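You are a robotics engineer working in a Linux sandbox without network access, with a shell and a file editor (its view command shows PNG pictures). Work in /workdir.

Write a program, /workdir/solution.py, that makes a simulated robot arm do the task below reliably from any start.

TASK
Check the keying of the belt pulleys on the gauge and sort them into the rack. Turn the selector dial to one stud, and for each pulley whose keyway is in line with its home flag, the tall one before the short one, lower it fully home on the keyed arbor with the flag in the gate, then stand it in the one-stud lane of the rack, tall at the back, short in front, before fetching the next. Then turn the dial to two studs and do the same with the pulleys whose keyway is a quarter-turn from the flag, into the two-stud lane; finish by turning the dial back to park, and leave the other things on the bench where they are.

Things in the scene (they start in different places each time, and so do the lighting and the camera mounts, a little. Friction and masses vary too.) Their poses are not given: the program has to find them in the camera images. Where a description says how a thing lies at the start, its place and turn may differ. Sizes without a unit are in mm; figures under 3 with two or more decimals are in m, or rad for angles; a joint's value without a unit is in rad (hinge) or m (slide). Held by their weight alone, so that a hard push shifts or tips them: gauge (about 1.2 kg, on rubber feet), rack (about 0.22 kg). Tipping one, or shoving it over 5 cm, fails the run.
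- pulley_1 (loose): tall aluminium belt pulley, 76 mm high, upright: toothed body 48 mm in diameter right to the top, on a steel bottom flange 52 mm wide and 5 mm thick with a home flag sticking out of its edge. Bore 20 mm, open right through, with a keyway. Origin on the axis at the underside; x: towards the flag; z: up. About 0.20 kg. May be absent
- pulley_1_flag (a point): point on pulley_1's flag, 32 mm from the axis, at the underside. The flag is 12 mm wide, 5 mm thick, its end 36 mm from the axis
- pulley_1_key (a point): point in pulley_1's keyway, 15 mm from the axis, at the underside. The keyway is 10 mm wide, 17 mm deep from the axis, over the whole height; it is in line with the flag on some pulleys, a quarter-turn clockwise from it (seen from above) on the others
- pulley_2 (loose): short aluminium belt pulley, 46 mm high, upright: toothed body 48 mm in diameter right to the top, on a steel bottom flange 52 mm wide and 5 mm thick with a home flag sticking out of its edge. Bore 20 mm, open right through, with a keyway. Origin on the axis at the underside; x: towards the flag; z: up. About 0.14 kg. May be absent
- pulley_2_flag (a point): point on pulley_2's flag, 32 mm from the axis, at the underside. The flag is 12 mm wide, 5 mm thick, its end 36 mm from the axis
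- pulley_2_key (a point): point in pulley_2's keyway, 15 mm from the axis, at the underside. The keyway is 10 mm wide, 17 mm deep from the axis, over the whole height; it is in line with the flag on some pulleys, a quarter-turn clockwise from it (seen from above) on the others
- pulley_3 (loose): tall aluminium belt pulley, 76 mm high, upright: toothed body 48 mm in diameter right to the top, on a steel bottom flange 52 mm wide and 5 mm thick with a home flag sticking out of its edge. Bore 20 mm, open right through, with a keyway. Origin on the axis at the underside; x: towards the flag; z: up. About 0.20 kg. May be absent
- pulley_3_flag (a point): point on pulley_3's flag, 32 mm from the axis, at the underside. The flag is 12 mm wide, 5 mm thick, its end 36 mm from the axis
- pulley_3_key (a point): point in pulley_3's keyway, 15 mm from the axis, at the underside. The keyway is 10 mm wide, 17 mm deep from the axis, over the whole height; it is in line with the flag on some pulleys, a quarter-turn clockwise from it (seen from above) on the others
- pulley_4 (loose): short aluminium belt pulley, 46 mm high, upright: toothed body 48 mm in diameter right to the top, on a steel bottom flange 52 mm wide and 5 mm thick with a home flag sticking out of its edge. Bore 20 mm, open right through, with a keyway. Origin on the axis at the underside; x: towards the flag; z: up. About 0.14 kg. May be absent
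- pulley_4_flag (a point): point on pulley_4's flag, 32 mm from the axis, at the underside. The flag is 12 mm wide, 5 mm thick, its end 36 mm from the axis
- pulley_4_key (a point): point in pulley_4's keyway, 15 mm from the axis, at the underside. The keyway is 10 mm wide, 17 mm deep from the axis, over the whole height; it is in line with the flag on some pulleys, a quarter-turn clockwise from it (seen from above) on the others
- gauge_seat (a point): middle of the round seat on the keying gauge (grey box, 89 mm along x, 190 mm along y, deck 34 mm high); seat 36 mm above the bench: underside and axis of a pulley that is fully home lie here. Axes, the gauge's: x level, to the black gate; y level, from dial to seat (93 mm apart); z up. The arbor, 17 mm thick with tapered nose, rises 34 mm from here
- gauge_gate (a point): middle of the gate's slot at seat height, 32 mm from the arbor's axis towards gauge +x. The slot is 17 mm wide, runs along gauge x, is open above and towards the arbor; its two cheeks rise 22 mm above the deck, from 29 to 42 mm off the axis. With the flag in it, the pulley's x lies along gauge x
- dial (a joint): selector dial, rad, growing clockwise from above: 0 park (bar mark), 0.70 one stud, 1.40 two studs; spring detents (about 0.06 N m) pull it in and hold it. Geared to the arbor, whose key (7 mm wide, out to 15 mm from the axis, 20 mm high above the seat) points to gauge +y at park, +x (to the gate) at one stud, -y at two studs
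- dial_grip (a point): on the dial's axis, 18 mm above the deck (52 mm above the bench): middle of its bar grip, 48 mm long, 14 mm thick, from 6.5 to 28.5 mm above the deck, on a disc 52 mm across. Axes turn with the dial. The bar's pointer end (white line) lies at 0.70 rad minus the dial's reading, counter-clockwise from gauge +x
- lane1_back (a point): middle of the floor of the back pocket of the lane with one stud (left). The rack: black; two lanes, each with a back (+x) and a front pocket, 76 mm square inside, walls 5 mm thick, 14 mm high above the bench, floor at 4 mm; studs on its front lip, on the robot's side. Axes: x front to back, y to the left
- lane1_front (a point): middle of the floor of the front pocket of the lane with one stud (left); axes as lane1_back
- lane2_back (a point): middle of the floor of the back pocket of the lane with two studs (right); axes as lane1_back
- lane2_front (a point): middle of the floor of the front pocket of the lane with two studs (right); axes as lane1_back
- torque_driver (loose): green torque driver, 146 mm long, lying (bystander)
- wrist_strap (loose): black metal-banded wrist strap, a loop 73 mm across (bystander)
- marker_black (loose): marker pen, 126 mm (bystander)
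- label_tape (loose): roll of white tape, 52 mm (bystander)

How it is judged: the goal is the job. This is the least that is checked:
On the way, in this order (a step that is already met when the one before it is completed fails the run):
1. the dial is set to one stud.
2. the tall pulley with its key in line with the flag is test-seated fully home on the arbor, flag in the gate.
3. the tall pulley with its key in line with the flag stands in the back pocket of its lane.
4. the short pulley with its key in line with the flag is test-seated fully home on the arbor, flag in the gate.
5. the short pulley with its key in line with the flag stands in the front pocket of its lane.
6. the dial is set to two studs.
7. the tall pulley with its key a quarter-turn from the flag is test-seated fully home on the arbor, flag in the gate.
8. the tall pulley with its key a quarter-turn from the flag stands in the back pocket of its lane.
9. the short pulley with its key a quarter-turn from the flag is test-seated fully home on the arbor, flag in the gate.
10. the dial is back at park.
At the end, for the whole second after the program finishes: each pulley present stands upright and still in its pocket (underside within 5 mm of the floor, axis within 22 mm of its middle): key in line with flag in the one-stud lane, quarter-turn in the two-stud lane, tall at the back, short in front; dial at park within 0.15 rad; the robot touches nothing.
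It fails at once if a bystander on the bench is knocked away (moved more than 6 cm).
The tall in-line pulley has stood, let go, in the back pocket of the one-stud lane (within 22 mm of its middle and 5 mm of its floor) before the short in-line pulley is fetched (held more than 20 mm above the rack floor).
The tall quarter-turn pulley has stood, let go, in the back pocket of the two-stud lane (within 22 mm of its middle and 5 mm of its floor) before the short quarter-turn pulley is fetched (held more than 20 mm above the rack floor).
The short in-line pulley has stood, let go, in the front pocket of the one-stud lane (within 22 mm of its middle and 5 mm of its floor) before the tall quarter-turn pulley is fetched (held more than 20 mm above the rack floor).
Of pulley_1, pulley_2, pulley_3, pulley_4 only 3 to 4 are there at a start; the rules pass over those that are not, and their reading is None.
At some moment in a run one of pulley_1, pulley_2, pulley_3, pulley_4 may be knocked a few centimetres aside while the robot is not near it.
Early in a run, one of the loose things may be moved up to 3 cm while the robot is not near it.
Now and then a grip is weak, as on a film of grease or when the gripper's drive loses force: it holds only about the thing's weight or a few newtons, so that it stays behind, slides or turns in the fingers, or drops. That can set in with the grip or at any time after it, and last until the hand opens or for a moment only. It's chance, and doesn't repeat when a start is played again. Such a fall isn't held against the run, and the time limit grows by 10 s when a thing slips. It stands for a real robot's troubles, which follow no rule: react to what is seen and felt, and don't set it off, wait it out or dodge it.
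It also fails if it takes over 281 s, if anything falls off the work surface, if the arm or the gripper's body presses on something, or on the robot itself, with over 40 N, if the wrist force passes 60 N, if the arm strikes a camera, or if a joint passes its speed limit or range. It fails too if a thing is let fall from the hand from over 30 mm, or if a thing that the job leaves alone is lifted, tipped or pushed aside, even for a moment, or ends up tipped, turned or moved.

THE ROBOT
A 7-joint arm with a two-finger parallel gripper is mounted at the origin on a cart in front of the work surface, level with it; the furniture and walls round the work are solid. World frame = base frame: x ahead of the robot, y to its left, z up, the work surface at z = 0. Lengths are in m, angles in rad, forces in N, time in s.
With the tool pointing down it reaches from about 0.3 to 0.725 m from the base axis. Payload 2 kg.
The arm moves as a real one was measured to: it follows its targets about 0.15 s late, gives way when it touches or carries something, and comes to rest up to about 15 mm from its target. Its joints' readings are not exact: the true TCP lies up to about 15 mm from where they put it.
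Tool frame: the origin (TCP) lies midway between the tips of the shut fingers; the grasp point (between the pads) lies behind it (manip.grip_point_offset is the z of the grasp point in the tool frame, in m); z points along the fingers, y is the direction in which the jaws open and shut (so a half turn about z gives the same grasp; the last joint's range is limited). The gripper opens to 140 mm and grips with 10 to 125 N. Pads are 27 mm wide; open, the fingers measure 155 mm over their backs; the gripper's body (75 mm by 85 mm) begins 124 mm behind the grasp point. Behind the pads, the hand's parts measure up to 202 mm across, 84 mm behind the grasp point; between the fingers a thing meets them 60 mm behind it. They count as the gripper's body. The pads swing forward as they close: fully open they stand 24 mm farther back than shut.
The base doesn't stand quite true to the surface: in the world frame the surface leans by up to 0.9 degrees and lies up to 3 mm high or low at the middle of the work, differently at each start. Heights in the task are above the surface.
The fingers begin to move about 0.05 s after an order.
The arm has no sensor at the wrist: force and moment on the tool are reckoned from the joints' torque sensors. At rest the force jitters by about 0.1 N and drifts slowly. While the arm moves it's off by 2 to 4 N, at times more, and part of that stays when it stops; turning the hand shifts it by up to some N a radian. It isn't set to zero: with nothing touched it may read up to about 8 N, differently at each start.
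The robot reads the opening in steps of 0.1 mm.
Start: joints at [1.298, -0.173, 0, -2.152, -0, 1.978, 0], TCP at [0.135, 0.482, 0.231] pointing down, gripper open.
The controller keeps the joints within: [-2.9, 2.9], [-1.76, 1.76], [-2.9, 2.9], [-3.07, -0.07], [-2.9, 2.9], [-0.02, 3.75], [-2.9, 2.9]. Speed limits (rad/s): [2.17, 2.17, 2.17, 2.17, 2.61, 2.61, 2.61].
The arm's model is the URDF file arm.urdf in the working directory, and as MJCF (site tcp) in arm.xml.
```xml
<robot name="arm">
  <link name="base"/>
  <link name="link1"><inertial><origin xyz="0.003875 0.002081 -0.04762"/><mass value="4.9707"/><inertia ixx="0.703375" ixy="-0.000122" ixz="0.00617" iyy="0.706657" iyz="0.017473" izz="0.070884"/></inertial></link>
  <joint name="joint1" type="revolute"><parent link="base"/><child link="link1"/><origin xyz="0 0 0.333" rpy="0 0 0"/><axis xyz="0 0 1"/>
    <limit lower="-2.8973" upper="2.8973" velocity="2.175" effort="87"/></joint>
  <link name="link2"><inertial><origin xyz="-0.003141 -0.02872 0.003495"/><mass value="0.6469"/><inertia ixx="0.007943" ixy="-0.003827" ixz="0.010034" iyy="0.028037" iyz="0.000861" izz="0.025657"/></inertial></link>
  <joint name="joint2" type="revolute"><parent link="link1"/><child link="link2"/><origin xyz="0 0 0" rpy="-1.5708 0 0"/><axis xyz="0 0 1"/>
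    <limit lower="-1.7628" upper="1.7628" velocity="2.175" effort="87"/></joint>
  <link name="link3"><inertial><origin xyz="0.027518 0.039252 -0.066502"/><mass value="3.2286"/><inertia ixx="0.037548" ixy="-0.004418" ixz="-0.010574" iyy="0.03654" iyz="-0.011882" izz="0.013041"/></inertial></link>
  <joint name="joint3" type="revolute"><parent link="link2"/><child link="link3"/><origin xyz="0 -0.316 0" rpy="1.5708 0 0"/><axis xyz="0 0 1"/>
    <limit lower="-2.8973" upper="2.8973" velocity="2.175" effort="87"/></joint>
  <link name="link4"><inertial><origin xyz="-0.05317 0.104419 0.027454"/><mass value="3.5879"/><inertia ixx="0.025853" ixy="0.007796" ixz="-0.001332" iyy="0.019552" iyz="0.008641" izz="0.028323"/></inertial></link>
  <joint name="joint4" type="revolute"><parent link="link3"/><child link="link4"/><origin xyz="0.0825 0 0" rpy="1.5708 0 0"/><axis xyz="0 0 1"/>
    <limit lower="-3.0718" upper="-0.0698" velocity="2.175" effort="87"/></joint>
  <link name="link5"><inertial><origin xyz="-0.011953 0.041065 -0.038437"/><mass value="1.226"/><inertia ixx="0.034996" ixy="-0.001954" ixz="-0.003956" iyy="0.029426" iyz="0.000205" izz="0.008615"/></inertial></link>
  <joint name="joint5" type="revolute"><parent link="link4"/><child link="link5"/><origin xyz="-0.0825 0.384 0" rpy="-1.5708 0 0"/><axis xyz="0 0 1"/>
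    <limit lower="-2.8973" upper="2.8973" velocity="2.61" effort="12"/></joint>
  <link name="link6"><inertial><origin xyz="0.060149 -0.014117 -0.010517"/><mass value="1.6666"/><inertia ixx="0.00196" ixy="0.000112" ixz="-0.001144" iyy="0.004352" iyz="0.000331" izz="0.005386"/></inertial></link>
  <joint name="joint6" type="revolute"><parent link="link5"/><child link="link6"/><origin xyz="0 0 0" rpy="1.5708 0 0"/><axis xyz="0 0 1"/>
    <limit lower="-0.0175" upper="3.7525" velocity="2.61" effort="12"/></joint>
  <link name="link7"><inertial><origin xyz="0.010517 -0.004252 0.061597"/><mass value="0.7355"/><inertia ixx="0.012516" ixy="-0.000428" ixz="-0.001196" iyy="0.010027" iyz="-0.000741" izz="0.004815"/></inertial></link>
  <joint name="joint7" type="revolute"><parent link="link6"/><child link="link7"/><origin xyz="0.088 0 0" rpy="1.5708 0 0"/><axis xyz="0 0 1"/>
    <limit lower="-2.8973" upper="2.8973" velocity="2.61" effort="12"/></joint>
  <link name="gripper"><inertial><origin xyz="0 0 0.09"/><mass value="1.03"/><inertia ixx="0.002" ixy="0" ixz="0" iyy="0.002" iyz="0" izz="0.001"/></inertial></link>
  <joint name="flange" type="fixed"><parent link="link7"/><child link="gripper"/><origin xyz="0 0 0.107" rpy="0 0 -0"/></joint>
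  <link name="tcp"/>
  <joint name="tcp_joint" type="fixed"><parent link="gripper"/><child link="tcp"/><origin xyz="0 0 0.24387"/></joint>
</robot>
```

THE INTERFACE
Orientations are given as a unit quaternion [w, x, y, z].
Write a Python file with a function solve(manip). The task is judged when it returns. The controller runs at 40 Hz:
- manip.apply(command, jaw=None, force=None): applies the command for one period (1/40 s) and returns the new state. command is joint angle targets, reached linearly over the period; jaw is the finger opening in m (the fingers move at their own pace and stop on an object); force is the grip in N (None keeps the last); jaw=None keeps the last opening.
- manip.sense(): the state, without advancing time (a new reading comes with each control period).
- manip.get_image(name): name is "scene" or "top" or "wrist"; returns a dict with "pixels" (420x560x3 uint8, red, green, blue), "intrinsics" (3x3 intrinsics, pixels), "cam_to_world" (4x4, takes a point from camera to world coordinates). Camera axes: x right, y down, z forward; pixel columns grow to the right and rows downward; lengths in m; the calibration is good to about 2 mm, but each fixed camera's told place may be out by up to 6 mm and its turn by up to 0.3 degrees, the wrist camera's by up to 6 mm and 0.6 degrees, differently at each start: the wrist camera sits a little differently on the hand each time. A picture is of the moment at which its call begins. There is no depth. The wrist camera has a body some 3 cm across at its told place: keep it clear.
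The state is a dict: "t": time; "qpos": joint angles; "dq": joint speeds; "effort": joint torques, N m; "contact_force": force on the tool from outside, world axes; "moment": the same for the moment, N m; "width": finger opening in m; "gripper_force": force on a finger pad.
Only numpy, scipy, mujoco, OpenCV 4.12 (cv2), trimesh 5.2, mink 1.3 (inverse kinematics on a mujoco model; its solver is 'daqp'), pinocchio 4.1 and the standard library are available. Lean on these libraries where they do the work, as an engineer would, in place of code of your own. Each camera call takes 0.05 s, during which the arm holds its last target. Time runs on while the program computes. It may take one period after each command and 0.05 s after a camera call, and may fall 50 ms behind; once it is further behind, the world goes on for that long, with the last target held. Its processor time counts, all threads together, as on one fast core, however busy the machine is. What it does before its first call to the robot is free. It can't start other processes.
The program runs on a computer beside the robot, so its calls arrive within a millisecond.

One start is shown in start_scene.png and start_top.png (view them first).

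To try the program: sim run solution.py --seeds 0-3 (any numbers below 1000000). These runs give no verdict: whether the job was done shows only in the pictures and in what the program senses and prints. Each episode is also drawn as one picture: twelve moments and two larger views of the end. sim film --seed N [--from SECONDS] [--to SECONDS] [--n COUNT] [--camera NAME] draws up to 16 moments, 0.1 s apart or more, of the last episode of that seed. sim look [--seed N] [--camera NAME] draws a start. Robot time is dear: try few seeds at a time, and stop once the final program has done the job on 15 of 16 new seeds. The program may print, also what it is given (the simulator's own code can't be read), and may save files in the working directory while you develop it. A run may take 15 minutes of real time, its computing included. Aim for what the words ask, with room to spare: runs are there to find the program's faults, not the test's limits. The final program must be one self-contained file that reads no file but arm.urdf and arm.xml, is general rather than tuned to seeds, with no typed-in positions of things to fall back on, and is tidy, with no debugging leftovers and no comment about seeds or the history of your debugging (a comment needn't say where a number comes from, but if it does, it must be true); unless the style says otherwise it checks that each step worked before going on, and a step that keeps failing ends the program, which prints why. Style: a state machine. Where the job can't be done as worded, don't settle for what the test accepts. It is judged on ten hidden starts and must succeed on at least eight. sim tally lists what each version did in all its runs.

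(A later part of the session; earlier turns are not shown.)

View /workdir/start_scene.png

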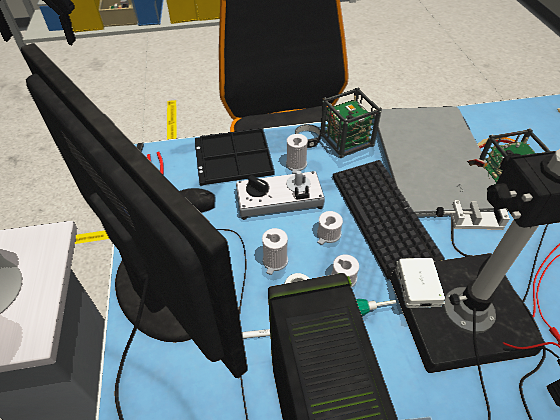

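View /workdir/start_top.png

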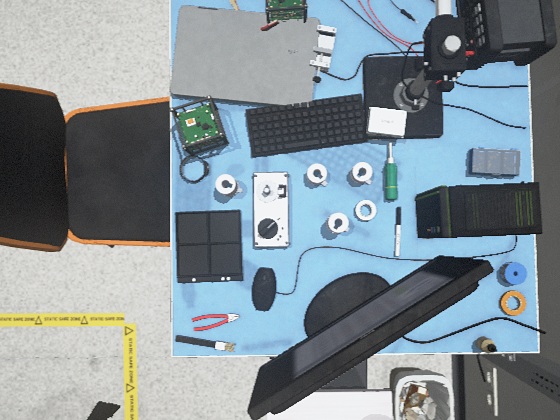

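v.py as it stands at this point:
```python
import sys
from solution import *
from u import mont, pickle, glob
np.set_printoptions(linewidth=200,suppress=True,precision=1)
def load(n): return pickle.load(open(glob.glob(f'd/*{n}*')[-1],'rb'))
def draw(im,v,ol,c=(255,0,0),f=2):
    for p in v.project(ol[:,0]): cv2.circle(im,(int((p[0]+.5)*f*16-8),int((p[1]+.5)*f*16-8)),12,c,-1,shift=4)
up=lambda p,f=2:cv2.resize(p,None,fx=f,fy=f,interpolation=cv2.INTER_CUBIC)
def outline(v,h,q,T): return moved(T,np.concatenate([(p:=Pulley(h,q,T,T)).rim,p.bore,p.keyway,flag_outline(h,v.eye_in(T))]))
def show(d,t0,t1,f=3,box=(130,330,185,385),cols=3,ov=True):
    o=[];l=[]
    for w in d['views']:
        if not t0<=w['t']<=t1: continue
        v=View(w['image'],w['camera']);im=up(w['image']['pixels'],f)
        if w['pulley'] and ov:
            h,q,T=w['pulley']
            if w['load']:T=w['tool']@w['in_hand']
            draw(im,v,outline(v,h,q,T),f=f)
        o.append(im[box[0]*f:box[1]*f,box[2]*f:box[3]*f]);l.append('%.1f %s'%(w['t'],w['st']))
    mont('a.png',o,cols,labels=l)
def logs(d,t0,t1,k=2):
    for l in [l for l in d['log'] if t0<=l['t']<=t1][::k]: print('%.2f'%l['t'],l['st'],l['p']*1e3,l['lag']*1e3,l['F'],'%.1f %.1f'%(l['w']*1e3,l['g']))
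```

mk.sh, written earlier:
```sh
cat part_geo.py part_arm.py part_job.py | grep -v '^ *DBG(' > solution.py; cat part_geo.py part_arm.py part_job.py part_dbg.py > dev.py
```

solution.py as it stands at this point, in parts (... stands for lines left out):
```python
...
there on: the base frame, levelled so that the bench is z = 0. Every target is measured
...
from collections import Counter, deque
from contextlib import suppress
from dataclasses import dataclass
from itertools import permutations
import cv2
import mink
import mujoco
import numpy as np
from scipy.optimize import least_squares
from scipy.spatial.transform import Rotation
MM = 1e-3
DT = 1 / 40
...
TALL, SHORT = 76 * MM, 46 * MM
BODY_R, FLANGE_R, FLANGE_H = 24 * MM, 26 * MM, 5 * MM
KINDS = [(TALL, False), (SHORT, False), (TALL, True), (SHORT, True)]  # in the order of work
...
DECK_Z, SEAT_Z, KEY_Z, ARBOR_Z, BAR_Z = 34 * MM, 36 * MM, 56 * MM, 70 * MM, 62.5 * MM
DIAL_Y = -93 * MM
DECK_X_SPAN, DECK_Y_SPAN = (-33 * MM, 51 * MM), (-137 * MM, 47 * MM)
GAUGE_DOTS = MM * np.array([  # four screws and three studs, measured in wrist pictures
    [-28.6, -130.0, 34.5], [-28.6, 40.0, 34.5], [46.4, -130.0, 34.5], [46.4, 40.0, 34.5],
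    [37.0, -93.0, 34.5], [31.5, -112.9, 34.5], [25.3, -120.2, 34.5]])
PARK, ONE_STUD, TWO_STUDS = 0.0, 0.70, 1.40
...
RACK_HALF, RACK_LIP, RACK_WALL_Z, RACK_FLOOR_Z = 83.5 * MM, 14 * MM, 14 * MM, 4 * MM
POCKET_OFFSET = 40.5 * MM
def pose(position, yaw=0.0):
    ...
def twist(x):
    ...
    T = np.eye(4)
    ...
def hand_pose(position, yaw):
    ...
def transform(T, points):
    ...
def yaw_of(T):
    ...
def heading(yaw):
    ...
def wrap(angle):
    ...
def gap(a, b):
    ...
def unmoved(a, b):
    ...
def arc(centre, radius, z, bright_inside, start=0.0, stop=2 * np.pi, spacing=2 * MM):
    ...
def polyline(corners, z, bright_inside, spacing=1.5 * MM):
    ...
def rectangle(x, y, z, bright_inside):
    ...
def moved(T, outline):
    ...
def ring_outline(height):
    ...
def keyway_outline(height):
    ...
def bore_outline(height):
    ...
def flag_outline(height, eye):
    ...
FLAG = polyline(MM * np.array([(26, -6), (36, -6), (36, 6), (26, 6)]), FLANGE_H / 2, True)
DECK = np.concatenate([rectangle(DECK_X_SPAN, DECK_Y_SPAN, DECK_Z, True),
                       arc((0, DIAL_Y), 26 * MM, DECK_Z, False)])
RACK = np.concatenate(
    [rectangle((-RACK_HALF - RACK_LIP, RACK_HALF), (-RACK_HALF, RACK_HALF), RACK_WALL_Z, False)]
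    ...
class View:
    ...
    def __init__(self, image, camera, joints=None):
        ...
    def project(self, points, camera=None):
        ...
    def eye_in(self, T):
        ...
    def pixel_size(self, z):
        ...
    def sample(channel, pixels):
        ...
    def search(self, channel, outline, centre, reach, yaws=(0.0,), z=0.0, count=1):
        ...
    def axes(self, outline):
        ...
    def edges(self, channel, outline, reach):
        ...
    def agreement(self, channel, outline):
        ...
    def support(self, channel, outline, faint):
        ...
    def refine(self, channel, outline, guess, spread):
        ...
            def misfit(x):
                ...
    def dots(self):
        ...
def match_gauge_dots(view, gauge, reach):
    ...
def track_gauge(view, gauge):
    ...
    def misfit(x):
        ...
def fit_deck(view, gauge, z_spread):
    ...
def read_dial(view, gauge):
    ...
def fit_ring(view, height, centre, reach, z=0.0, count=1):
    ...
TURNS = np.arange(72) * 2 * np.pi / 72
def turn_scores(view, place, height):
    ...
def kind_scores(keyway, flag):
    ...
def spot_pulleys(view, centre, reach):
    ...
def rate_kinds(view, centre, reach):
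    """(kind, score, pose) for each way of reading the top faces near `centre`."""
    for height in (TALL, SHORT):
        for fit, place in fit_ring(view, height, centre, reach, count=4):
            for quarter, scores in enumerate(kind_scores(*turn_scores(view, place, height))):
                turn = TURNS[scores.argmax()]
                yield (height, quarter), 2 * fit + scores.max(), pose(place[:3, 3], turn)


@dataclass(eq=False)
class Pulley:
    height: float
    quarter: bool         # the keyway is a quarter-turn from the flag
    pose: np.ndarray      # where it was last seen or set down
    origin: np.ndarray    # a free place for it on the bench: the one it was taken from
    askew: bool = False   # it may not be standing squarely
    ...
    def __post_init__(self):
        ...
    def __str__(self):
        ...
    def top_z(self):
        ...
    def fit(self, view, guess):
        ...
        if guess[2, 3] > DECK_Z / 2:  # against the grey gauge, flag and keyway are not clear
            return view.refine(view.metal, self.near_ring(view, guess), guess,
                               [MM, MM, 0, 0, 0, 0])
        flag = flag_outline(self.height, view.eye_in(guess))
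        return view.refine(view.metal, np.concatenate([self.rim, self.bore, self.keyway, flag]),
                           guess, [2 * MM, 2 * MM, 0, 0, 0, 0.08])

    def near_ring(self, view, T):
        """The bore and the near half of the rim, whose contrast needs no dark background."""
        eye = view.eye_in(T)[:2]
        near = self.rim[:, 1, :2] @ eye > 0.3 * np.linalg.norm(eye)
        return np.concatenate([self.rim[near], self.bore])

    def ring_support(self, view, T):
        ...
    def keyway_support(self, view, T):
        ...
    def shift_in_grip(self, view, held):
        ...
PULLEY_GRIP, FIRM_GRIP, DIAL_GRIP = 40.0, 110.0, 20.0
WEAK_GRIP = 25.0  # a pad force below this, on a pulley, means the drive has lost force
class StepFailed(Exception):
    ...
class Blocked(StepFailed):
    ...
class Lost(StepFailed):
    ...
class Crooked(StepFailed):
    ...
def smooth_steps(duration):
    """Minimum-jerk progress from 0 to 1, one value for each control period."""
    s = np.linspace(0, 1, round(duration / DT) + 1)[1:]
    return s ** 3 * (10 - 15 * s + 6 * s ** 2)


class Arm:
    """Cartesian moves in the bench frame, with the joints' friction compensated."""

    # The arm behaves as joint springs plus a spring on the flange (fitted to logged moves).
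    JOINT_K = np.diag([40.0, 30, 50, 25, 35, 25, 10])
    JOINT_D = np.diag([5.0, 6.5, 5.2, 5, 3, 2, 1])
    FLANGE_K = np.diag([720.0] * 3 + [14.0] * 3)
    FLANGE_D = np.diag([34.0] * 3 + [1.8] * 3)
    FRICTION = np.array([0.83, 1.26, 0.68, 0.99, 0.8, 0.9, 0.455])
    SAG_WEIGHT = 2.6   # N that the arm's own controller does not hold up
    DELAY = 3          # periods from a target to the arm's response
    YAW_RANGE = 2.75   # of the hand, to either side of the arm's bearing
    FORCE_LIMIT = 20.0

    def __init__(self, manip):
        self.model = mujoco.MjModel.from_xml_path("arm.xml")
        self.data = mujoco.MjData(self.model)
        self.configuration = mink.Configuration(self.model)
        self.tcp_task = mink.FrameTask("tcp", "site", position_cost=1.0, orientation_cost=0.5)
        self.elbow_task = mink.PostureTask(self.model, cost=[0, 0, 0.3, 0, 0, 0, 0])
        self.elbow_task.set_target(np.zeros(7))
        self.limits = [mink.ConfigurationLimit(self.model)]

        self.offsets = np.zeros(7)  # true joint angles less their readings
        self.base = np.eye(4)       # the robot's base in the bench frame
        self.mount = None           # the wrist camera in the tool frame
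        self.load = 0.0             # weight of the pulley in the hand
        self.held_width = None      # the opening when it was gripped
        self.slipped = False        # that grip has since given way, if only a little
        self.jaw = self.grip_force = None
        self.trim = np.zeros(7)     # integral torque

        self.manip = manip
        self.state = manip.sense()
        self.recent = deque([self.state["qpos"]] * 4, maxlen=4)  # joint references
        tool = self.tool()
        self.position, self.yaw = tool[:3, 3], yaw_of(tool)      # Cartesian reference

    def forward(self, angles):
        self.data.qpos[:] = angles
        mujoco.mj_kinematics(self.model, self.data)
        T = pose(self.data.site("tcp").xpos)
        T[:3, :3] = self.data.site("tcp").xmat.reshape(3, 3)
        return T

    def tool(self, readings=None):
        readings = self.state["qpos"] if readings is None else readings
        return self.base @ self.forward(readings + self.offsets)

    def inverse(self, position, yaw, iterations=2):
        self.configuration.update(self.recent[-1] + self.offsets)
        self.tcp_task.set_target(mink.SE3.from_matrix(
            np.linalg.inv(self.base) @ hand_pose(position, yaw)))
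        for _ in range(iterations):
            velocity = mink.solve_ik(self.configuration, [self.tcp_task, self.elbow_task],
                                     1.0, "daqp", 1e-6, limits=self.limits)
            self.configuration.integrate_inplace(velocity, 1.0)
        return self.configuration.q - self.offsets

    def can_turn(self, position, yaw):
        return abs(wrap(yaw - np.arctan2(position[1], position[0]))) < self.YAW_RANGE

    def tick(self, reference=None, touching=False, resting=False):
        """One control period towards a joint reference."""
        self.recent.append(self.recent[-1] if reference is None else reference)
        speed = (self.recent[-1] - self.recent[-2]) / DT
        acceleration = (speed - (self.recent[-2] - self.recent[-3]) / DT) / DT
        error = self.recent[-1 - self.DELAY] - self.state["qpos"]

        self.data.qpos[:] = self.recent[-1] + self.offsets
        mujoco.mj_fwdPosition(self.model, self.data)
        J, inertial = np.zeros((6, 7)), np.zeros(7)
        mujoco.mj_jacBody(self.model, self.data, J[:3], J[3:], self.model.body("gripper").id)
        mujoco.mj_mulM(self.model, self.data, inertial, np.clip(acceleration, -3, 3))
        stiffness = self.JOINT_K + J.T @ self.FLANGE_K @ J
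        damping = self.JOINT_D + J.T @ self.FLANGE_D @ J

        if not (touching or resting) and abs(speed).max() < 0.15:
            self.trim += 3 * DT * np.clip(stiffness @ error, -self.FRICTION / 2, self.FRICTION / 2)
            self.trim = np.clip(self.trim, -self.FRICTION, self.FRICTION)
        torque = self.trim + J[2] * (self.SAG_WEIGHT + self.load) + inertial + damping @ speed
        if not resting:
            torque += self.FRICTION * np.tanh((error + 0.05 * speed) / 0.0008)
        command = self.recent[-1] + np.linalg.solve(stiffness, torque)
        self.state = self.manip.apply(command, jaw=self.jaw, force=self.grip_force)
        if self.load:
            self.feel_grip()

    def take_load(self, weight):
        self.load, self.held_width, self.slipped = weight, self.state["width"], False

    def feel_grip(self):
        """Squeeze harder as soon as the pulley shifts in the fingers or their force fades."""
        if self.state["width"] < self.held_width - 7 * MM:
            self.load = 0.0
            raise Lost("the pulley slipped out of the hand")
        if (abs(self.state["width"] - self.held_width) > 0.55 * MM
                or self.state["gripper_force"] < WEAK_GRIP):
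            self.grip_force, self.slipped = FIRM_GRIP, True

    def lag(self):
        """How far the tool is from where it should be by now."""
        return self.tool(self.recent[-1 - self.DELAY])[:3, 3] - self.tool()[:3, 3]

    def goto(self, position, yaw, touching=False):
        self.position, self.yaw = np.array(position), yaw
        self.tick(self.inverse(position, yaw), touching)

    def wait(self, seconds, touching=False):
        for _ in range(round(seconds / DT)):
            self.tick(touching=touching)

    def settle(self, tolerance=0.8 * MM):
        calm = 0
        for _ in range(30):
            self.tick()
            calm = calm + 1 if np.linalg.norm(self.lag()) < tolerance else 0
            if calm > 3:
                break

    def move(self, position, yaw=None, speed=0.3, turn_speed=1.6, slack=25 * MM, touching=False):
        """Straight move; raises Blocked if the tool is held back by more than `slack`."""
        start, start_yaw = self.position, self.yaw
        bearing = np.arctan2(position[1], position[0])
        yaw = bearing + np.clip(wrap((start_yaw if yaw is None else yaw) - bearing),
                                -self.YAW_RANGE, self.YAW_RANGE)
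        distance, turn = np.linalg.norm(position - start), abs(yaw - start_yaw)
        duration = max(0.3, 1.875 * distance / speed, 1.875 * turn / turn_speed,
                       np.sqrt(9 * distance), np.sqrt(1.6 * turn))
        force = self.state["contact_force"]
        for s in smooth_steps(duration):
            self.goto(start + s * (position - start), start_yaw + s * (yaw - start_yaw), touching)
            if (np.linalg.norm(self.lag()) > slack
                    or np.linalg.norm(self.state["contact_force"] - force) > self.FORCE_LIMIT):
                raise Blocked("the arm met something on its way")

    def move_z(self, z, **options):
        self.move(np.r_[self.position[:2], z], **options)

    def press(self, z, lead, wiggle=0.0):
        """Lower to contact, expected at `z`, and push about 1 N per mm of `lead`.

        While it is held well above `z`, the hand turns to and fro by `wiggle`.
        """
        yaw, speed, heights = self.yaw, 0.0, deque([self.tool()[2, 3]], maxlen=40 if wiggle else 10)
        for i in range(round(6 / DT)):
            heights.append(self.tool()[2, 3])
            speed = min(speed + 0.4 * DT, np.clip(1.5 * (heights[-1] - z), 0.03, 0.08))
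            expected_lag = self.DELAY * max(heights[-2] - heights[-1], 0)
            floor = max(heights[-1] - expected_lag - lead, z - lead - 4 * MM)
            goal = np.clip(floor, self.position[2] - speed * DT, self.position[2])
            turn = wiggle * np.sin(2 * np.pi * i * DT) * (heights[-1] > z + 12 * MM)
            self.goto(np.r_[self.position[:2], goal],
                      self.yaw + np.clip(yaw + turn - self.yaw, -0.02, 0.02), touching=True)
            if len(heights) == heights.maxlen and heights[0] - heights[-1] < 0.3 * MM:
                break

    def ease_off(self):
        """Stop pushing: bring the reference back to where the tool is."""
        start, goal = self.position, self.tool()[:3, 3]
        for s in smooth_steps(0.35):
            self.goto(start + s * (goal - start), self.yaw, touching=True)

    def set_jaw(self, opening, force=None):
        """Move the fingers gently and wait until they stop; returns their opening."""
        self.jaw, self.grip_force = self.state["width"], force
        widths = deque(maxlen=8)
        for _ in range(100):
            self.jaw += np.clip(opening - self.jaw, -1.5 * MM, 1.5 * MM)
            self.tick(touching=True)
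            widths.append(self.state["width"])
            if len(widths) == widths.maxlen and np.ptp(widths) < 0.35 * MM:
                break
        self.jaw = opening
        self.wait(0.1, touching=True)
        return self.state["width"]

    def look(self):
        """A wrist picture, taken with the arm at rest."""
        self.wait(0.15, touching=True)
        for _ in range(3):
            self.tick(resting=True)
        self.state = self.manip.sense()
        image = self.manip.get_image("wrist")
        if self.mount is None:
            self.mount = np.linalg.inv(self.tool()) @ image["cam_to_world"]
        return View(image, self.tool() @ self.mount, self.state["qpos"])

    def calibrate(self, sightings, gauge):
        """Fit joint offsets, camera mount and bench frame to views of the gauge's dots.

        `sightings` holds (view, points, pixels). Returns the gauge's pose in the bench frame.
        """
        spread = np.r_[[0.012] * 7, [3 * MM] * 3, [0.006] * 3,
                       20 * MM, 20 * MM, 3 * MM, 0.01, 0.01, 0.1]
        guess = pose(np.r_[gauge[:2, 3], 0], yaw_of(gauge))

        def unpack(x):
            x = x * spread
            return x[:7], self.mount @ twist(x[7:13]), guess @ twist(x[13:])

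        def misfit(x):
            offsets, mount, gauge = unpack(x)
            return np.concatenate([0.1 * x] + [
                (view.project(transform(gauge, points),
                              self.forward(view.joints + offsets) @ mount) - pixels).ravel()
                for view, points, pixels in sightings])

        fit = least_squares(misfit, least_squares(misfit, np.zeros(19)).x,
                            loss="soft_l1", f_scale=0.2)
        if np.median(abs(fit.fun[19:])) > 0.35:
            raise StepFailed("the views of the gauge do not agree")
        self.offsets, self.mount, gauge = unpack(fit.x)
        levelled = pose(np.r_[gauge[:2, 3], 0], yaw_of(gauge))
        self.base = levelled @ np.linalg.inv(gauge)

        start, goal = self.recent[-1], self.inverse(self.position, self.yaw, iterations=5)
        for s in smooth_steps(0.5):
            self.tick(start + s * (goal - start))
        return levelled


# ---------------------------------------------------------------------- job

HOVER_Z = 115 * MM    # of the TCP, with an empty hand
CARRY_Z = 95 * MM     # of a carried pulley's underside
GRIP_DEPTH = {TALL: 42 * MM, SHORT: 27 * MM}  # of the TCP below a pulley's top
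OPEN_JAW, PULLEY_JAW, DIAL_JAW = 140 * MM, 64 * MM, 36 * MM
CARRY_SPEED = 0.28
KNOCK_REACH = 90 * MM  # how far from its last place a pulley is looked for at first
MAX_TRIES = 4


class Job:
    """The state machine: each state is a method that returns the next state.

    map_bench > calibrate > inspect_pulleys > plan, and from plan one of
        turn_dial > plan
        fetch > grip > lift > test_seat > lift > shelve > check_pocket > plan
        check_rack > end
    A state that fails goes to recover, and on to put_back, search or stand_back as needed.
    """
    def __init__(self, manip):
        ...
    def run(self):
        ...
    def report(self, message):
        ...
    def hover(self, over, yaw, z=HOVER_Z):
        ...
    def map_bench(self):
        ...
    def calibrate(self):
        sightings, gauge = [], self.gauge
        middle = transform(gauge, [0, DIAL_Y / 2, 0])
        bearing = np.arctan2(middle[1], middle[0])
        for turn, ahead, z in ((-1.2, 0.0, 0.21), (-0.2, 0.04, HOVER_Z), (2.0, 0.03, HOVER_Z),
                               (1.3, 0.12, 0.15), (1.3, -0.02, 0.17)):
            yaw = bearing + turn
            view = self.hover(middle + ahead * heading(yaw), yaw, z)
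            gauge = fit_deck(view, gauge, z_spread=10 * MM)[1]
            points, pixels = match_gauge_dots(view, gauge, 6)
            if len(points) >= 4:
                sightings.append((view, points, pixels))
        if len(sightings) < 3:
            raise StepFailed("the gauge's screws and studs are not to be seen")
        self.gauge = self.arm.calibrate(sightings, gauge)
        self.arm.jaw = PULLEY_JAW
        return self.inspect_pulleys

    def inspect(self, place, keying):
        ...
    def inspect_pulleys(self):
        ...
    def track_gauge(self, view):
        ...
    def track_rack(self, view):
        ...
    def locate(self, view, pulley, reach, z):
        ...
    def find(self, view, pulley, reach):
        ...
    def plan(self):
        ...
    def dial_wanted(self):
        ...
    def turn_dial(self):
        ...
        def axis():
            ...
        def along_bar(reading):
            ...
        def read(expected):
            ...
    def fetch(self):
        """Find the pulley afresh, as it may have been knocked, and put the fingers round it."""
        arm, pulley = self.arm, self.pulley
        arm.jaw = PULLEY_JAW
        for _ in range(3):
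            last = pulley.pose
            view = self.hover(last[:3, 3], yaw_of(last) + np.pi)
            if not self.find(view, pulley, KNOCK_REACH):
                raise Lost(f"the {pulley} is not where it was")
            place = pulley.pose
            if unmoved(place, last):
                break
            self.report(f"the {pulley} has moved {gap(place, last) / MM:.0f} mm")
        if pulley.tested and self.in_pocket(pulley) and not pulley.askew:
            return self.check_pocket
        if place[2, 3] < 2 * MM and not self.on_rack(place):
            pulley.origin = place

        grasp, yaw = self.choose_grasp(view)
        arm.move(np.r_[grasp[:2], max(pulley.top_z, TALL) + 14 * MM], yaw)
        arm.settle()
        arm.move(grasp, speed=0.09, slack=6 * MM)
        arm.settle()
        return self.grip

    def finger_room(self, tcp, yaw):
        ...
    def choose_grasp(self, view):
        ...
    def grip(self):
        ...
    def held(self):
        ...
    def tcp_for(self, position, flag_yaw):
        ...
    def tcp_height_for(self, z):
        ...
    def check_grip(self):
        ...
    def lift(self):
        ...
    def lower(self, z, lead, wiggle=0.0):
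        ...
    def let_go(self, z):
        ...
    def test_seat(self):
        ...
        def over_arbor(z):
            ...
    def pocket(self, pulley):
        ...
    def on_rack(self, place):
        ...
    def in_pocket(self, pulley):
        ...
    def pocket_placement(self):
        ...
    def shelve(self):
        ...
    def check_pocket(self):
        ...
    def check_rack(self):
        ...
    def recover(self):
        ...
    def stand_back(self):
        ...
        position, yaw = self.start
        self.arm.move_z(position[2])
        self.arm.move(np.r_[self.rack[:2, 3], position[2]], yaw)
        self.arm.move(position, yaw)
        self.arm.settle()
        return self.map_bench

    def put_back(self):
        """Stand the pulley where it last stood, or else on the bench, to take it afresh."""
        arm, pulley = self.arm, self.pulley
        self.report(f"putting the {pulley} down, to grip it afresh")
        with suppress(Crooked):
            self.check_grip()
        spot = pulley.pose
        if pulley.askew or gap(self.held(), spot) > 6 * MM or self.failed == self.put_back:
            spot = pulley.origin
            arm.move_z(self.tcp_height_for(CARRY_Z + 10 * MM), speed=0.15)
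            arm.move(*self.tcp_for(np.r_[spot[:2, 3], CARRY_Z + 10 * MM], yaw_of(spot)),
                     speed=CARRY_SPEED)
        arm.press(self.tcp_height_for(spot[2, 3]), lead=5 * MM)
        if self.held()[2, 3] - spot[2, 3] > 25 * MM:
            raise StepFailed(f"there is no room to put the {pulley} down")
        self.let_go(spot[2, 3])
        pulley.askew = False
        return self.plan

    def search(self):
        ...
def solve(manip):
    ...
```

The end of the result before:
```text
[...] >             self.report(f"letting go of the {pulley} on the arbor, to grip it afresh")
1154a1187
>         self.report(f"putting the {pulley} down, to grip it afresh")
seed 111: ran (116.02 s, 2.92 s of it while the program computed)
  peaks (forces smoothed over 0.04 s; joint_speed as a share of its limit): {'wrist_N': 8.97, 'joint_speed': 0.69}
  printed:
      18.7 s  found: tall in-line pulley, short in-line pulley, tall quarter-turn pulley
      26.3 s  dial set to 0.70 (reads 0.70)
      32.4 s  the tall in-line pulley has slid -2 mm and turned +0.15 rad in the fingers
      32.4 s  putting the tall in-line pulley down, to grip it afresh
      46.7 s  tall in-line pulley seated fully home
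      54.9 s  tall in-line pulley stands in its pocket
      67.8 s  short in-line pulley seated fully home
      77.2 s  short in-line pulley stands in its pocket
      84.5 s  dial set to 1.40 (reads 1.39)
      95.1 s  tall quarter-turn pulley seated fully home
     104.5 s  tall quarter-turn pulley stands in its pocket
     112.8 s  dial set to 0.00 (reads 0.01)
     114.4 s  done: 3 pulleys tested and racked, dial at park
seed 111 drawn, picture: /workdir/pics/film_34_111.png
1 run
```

```bash
cd /workdir && sim tally | tail -4; sim film --seed 111 --from 27 --to 47 --n 16 --camera wrist; cp $(ls -t pics/part_*_111.png | head -1) pics/b.png
```

View /workdir/pics/b.png

```text
version 9, inj.py: 2 runs, on seeds 0,2; peak wrist force 14 N, highest fall 207 mm, largest shift of a thing to be left alone 0 mm
version 10, solution.py: 12 runs, on seeds 100-111; peak wrist force 12 N, highest fall 0 mm, largest shift of a thing to be left alone 21 mm
version 11, dev.py: 1 runs, on seeds 111; peak wrist force 1 N, highest fall 0 mm, largest shift of a thing to be left alone 21 mm
version 12, solution.py as it stands: 1 runs, on seeds 111; peak wrist force 9 N, highest fall 7 mm, largest shift of a thing to be left alone 28 mm
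picture: /workdir/pics/part_7_111.png
```

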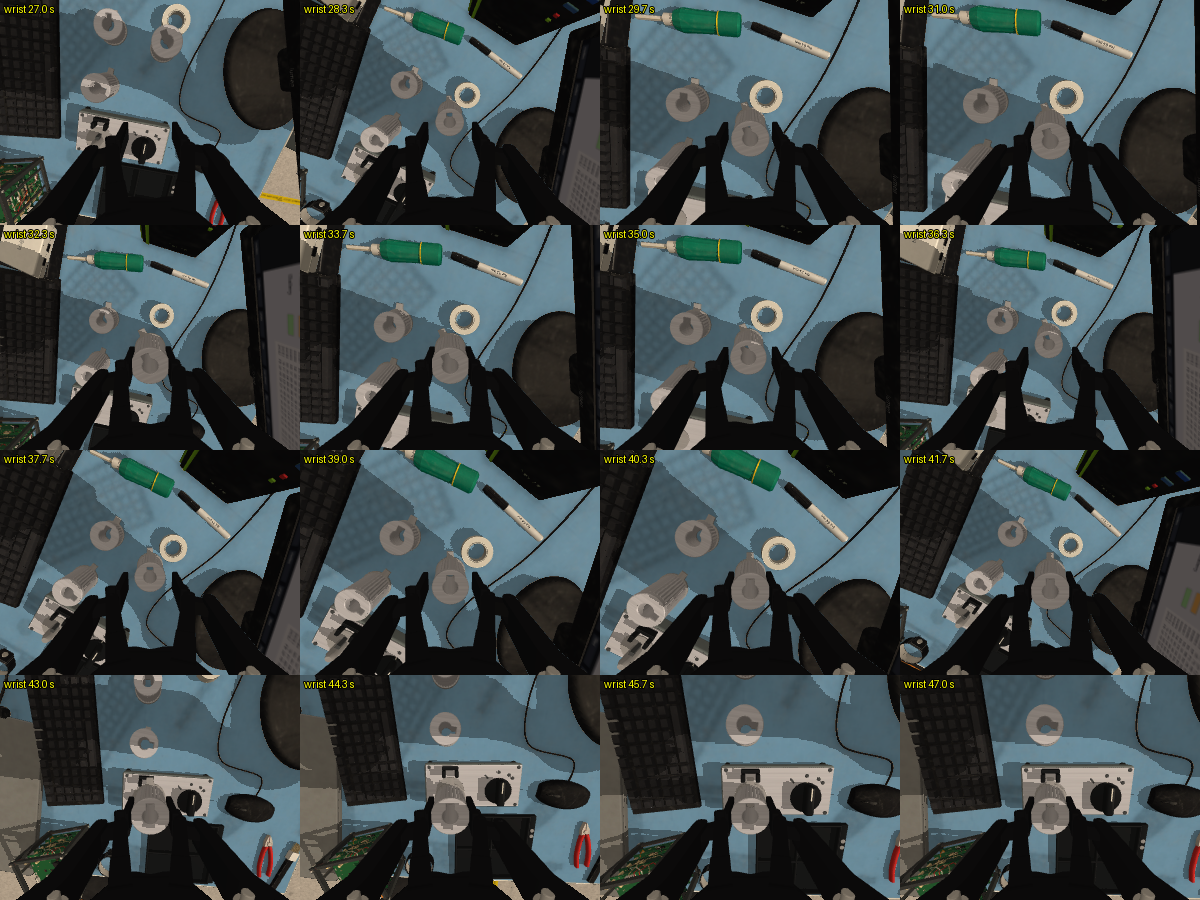

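```bash
cd /workdir && python - <<'E'
s=open('part_geo.py').read()
s=s.replace('''    def near_ring(self, view, T):
''','''    def clear_spot(self, view):
        """The nearest pose on the bench, where it now stands, with bare bench all round."""
        foot = np.concatenate([arc((0, 0), FLANGE_R, 0, True), FLAG])[:, 0]
        own = view.project(transform(self.pose, np.concatenate([foot, self.rim[:, 0]])))
        itself = cv2.fillConvexPoly(np.zeros(view.bench.shape, np.uint8),
                                    cv2.convexHull(np.int32(own)), 1)
        free = cv2.medianBlur(np.uint8(view.bench) | cv2.dilate(itself, None, iterations=3), 3)
        room = cv2.distanceTransform(free, cv2.DIST_L2, 3) * np.float32(view.pixel_size(0))

        def merit(spot):
            least = view.sample(room, view.project(transform(spot, foot))[None]).min()
            return min(least, 18 * MM) - 0.3 * gap(spot, self.pose)

        steps = np.arange(-4, 5) * 5 * MM
        return max((self.pose @ pose([x, y, 0]) for x in steps for y in steps), key=merit)

    def near_ring(self, view, T):
''')
s=s.replace('''        """The nearest pose on the bench, where it now stands, with bare bench all round."""''',
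'''        """A pose close to where it stands on the bench, with bare bench all round it."""''')
s=s.replace('''    origin: np.ndarray    # a free place for it on the bench: the one it was taken from
''','''    refuge: np.ndarray    # a free place for it on the bench, near where it was taken from
''')
open('part_geo.py','w').write(s)
s=open('part_job.py').read()
s=s.replace("            pulley.origin = place\n","            pulley.refuge = pulley.clear_spot(view)\n")
a=s.index("    def put_back(self):");b=s.index("        arm.press(self.tcp_height_for(spot[2, 3]), lead=5 * MM)")
s=s[:a]+'''    def put_back(self):
        """Lower the pulley back onto the arbor or the rack, or else stand it on the bench."""
        arm, pulley = self.arm, self.pulley
        self.report(f"putting the {pulley} down, to grip it afresh")
        with suppress(Crooked):
            self.check_grip()
        spot = pulley.pose
        if (spot[2, 3] < 2 * MM or pulley.askew or gap(self.held(), spot) > 6 * MM
                or self.failed == self.put_back):
            spot = pulley.refuge
            arm.move_z(self.tcp_height_for(CARRY_Z + 10 * MM), speed=0.15)
            arm.move(*self.tcp_for(np.r_[spot[:2, 3], CARRY_Z + 10 * MM], yaw_of(spot)),
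                     speed=CARRY_SPEED)
'''+s[b:]
open('part_job.py','w').write(s)
E
sh mk.sh; grep -n origin solution.py
cat > t13.py <<'E'
from v import *
import time
o=[];l=[]
def one(w,p):
    v=View(w['image'],w['camera']);t=time.time();s=p.clear_spot(v);t=time.time()-t
    im=up(w['image']['pixels'],2);draw(im,v,moved(s,np.concatenate([arc((0,0),FLANGE_R,0,True),FLAG])))
    u,x=(v.project(p.pose[:3,3])*2).astype(int);o.append(im[x-130:x+130,u-130:u+130]);l.append('%.0f mm %.0f ms'%(gap(s,p.pose)*1e3,t*1e3))
for f in sorted(glob.glob('d/r_*')):
    d=pickle.load(open(f,'rb'));V=d['views']
    for w,n in zip(V,V[1:]):
        if w['st']=='fetch' and n['st']=='grip' and n['pulley'][2][2,3]<.002:
            h,q,T=n['pulley'];one(w,Pulley(h,q,T,T))
        if '54037' in f and w['st']=='inspect_pulleys':
            v=View(w['image'],w['camera']);k,s,T=max(rate_kinds(v,w['tool'][:2,3],.09),key=lambda x:x[1]);p=Pulley(*k,T,T);p.pose=p.fit(v,T)[1];one(w,p)
mont('a.png',o,5,labels=l)
E
python t13.py
```

View /workdir/pics/a.png

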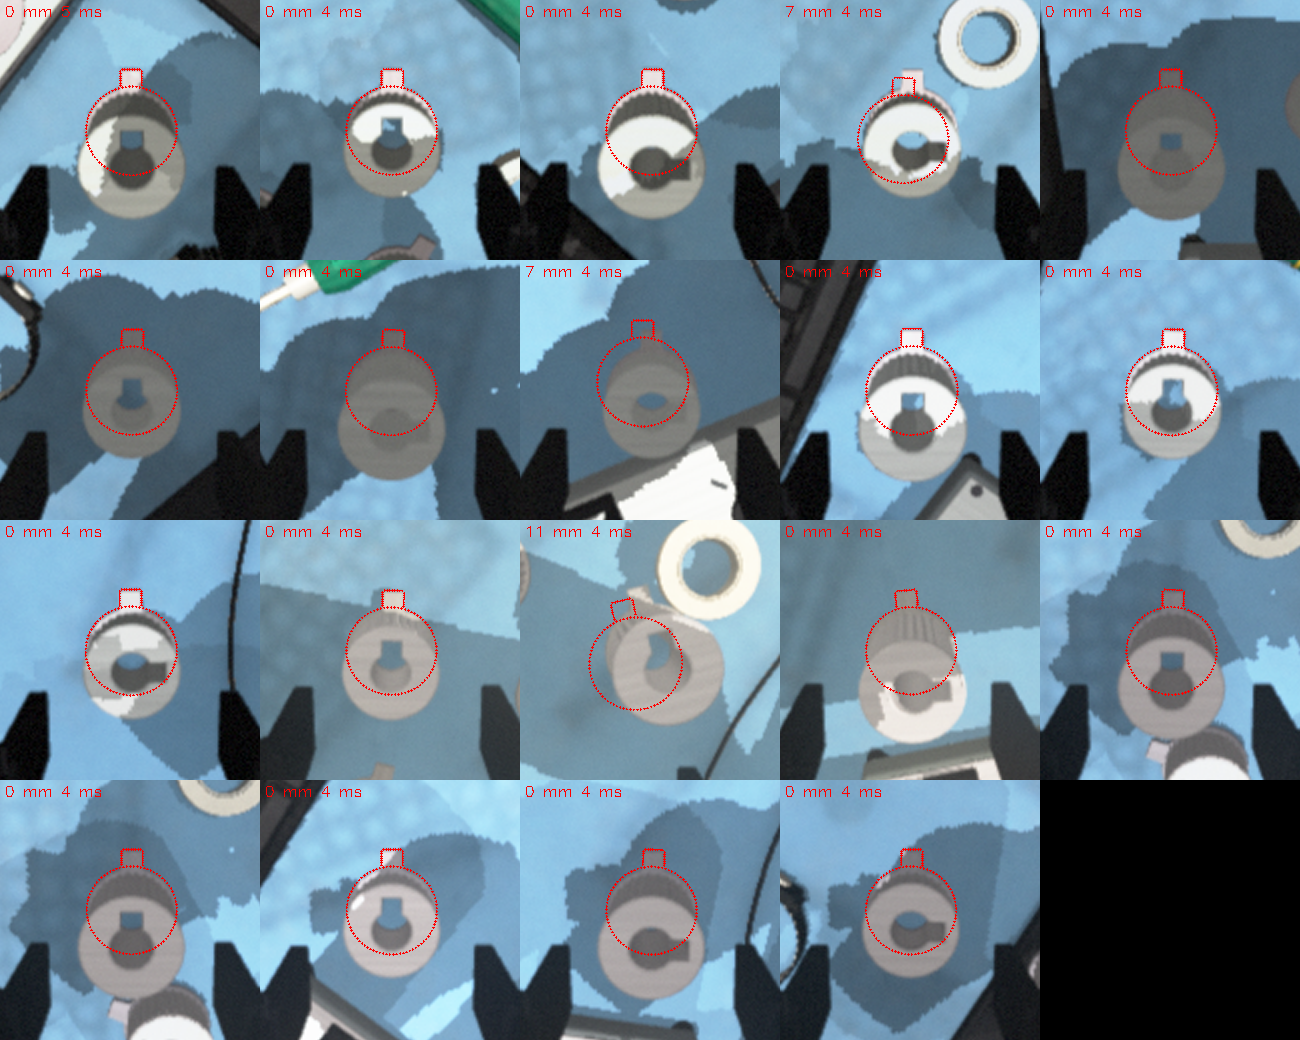

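```bash
cd /workdir && cat solution.py > inj2.py && cat >> inj2.py <<'E'


_lift = Job.lift
def lift(self):
    if not hasattr(self, "forced"):
        self.forced = self.arm.slipped = True
    return _lift(self)
Job.lift = lift
Job.test_seat = lambda self: self.report("regripped; end of trial")
E
sim run inj2.py --seeds 111; sim tally | tail -2
```

```text
seed 111: ran (43.78 s, 2.08 s of it while the program computed)
  peaks (forces smoothed over 0.04 s; joint_speed as a share of its limit): {'wrist_N': 7.07, 'joint_speed': 0.61}
  printed:
      18.6 s  found: tall in-line pulley, short in-line pulley, tall quarter-turn pulley
      26.1 s  dial set to 0.70 (reads 0.70)
      32.1 s  putting the tall in-line pulley down, to grip it afresh
      42.4 s  regripped; end of trial
seed 111 drawn, picture: /workdir/pics/film_35_111.png
1 run
version 13, inj2.py: 1 runs, on seeds 111; peak wrist force 7 N, highest fall 0 mm, largest shift of a thing to be left alone 21 mm
The program as it stands hasn't run.
```

```bash
cd /workdir && md5sum solution.py && sim run solution.py --seeds 112-115 2>&1 | tee final_d.log; sim tally | tail -1
```

```text
83314457e1e1d0dc3bb62b0338654666  solution.py
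seed 112: ran (104.57 s, 2.77 s of it while the program computed)
  peaks (forces smoothed over 0.04 s; joint_speed as a share of its limit): {'wrist_N': 7.74, 'joint_speed': 0.72}
  printed:
      17.1 s  found: tall in-line pulley, tall quarter-turn pulley, short quarter-turn pulley
      24.7 s  dial set to 0.70 (reads 0.70)
      34.9 s  tall in-line pulley seated fully home
      43.0 s  tall in-line pulley stands in its pocket
      50.3 s  dial set to 1.40 (reads 1.38)
      61.0 s  tall quarter-turn pulley seated fully home
      70.3 s  tall quarter-turn pulley stands in its pocket
      82.3 s  short quarter-turn pulley seated fully home
      91.1 s  short quarter-turn pulley stands in its pocket
     101.4 s  dial set to 0.00 (reads 0.02)
     102.9 s  done: 3 pulleys tested and racked, dial at park
seed 113: ran (118.59 s, 3.07 s of it while the program computed)
  peaks (forces smoothed over 0.04 s; joint_speed as a share of its limit): {'wrist_N': 8.87, 'joint_speed': 0.61}
  printed:
      18.9 s  found: tall in-line pulley, short in-line pulley, short quarter-turn pulley
      26.6 s  dial set to 0.70 (reads 0.69)
      33.3 s  the tall in-line pulley has slid +1 mm and turned +0.22 rad in the fingers
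      33.3 s  putting the tall in-line pulley down, to grip it afresh
      48.7 s  tall in-line pulley seated fully home
      56.8 s  tall in-line pulley stands in its pocket
      69.4 s  short in-line pulley seated fully home
      78.7 s  short in-line pulley stands in its pocket
      86.1 s  dial set to 1.40 (reads 1.37)
      96.9 s  short quarter-turn pulley seated fully home
     106.3 s  short quarter-turn pulley stands in its pocket
     115.4 s  dial set to 0.00 (reads 0.03)
     117.0 s  done: 3 pulleys tested and racked, dial at park
seed 114: ran (132.55 s, 3.75 s of it while the program computed)
  peaks (forces smoothed over 0.04 s; joint_speed as a share of its limit): {'wrist_N': 10.85, 'joint_speed': 0.72}
  printed:
      21.6 s  found: tall in-line pulley, short in-line pulley, tall quarter-turn pulley, short quarter-turn pulley
      29.6 s  dial set to 0.70 (reads 0.69)
      40.9 s  tall in-line pulley seated fully home
      49.1 s  tall in-line pulley stands in its pocket
      61.2 s  short in-line pulley seated fully home
      70.7 s  short in-line pulley stands in its pocket
      78.5 s  dial set to 1.40 (reads 1.37)
      89.0 s  tall quarter-turn pulley seated fully home
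      98.3 s  tall quarter-turn pulley stands in its pocket
     110.3 s  short quarter-turn pulley seated fully home
     119.8 s  short quarter-turn pulley stands in its pocket
     129.3 s  dial set to 0.00 (reads 0.02)
     130.9 s  done: 4 pulleys tested and racked, dial at park
seed 115: ran (104.59 s, 2.74 s of it while the program computed)
  peaks (forces smoothed over 0.04 s; joint_speed as a share of its limit): {'wrist_N': 7.78, 'joint_speed': 0.78}
  printed:
      17.7 s  found: tall in-line pulley, tall quarter-turn pulley, short quarter-turn pulley
      25.5 s  dial set to 0.70 (reads 0.69)
      35.9 s  tall in-line pulley seated fully home
      43.9 s  tall in-line pulley stands in its pocket
      51.3 s  dial set to 1.40 (reads 1.38)
      62.5 s  tall quarter-turn pulley seated fully home
      71.2 s  tall quarter-turn pulley stands in its pocket
      82.5 s  short quarter-turn pulley seated fully home
      91.2 s  short quarter-turn pulley stands in its pocket
     101.4 s  dial set to 0.00 (reads 0.01)
     103.0 s  done: 3 pulleys tested and racked, dial at park
seed 112 drawn, picture: /workdir/pics/film_39_112.png
seed 113 drawn, picture: /workdir/pics/film_39_113.png
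seed 114 drawn, picture: /workdir/pics/film_39_114.png
seed 115 drawn, picture: /workdir/pics/film_39_115.png
4 run
version 14, solution.py as it stands: 4 runs, on seeds 112-115; peak wrist force 11 N, highest fall 0 mm, largest shift of a thing to be left alone 0 mm
```

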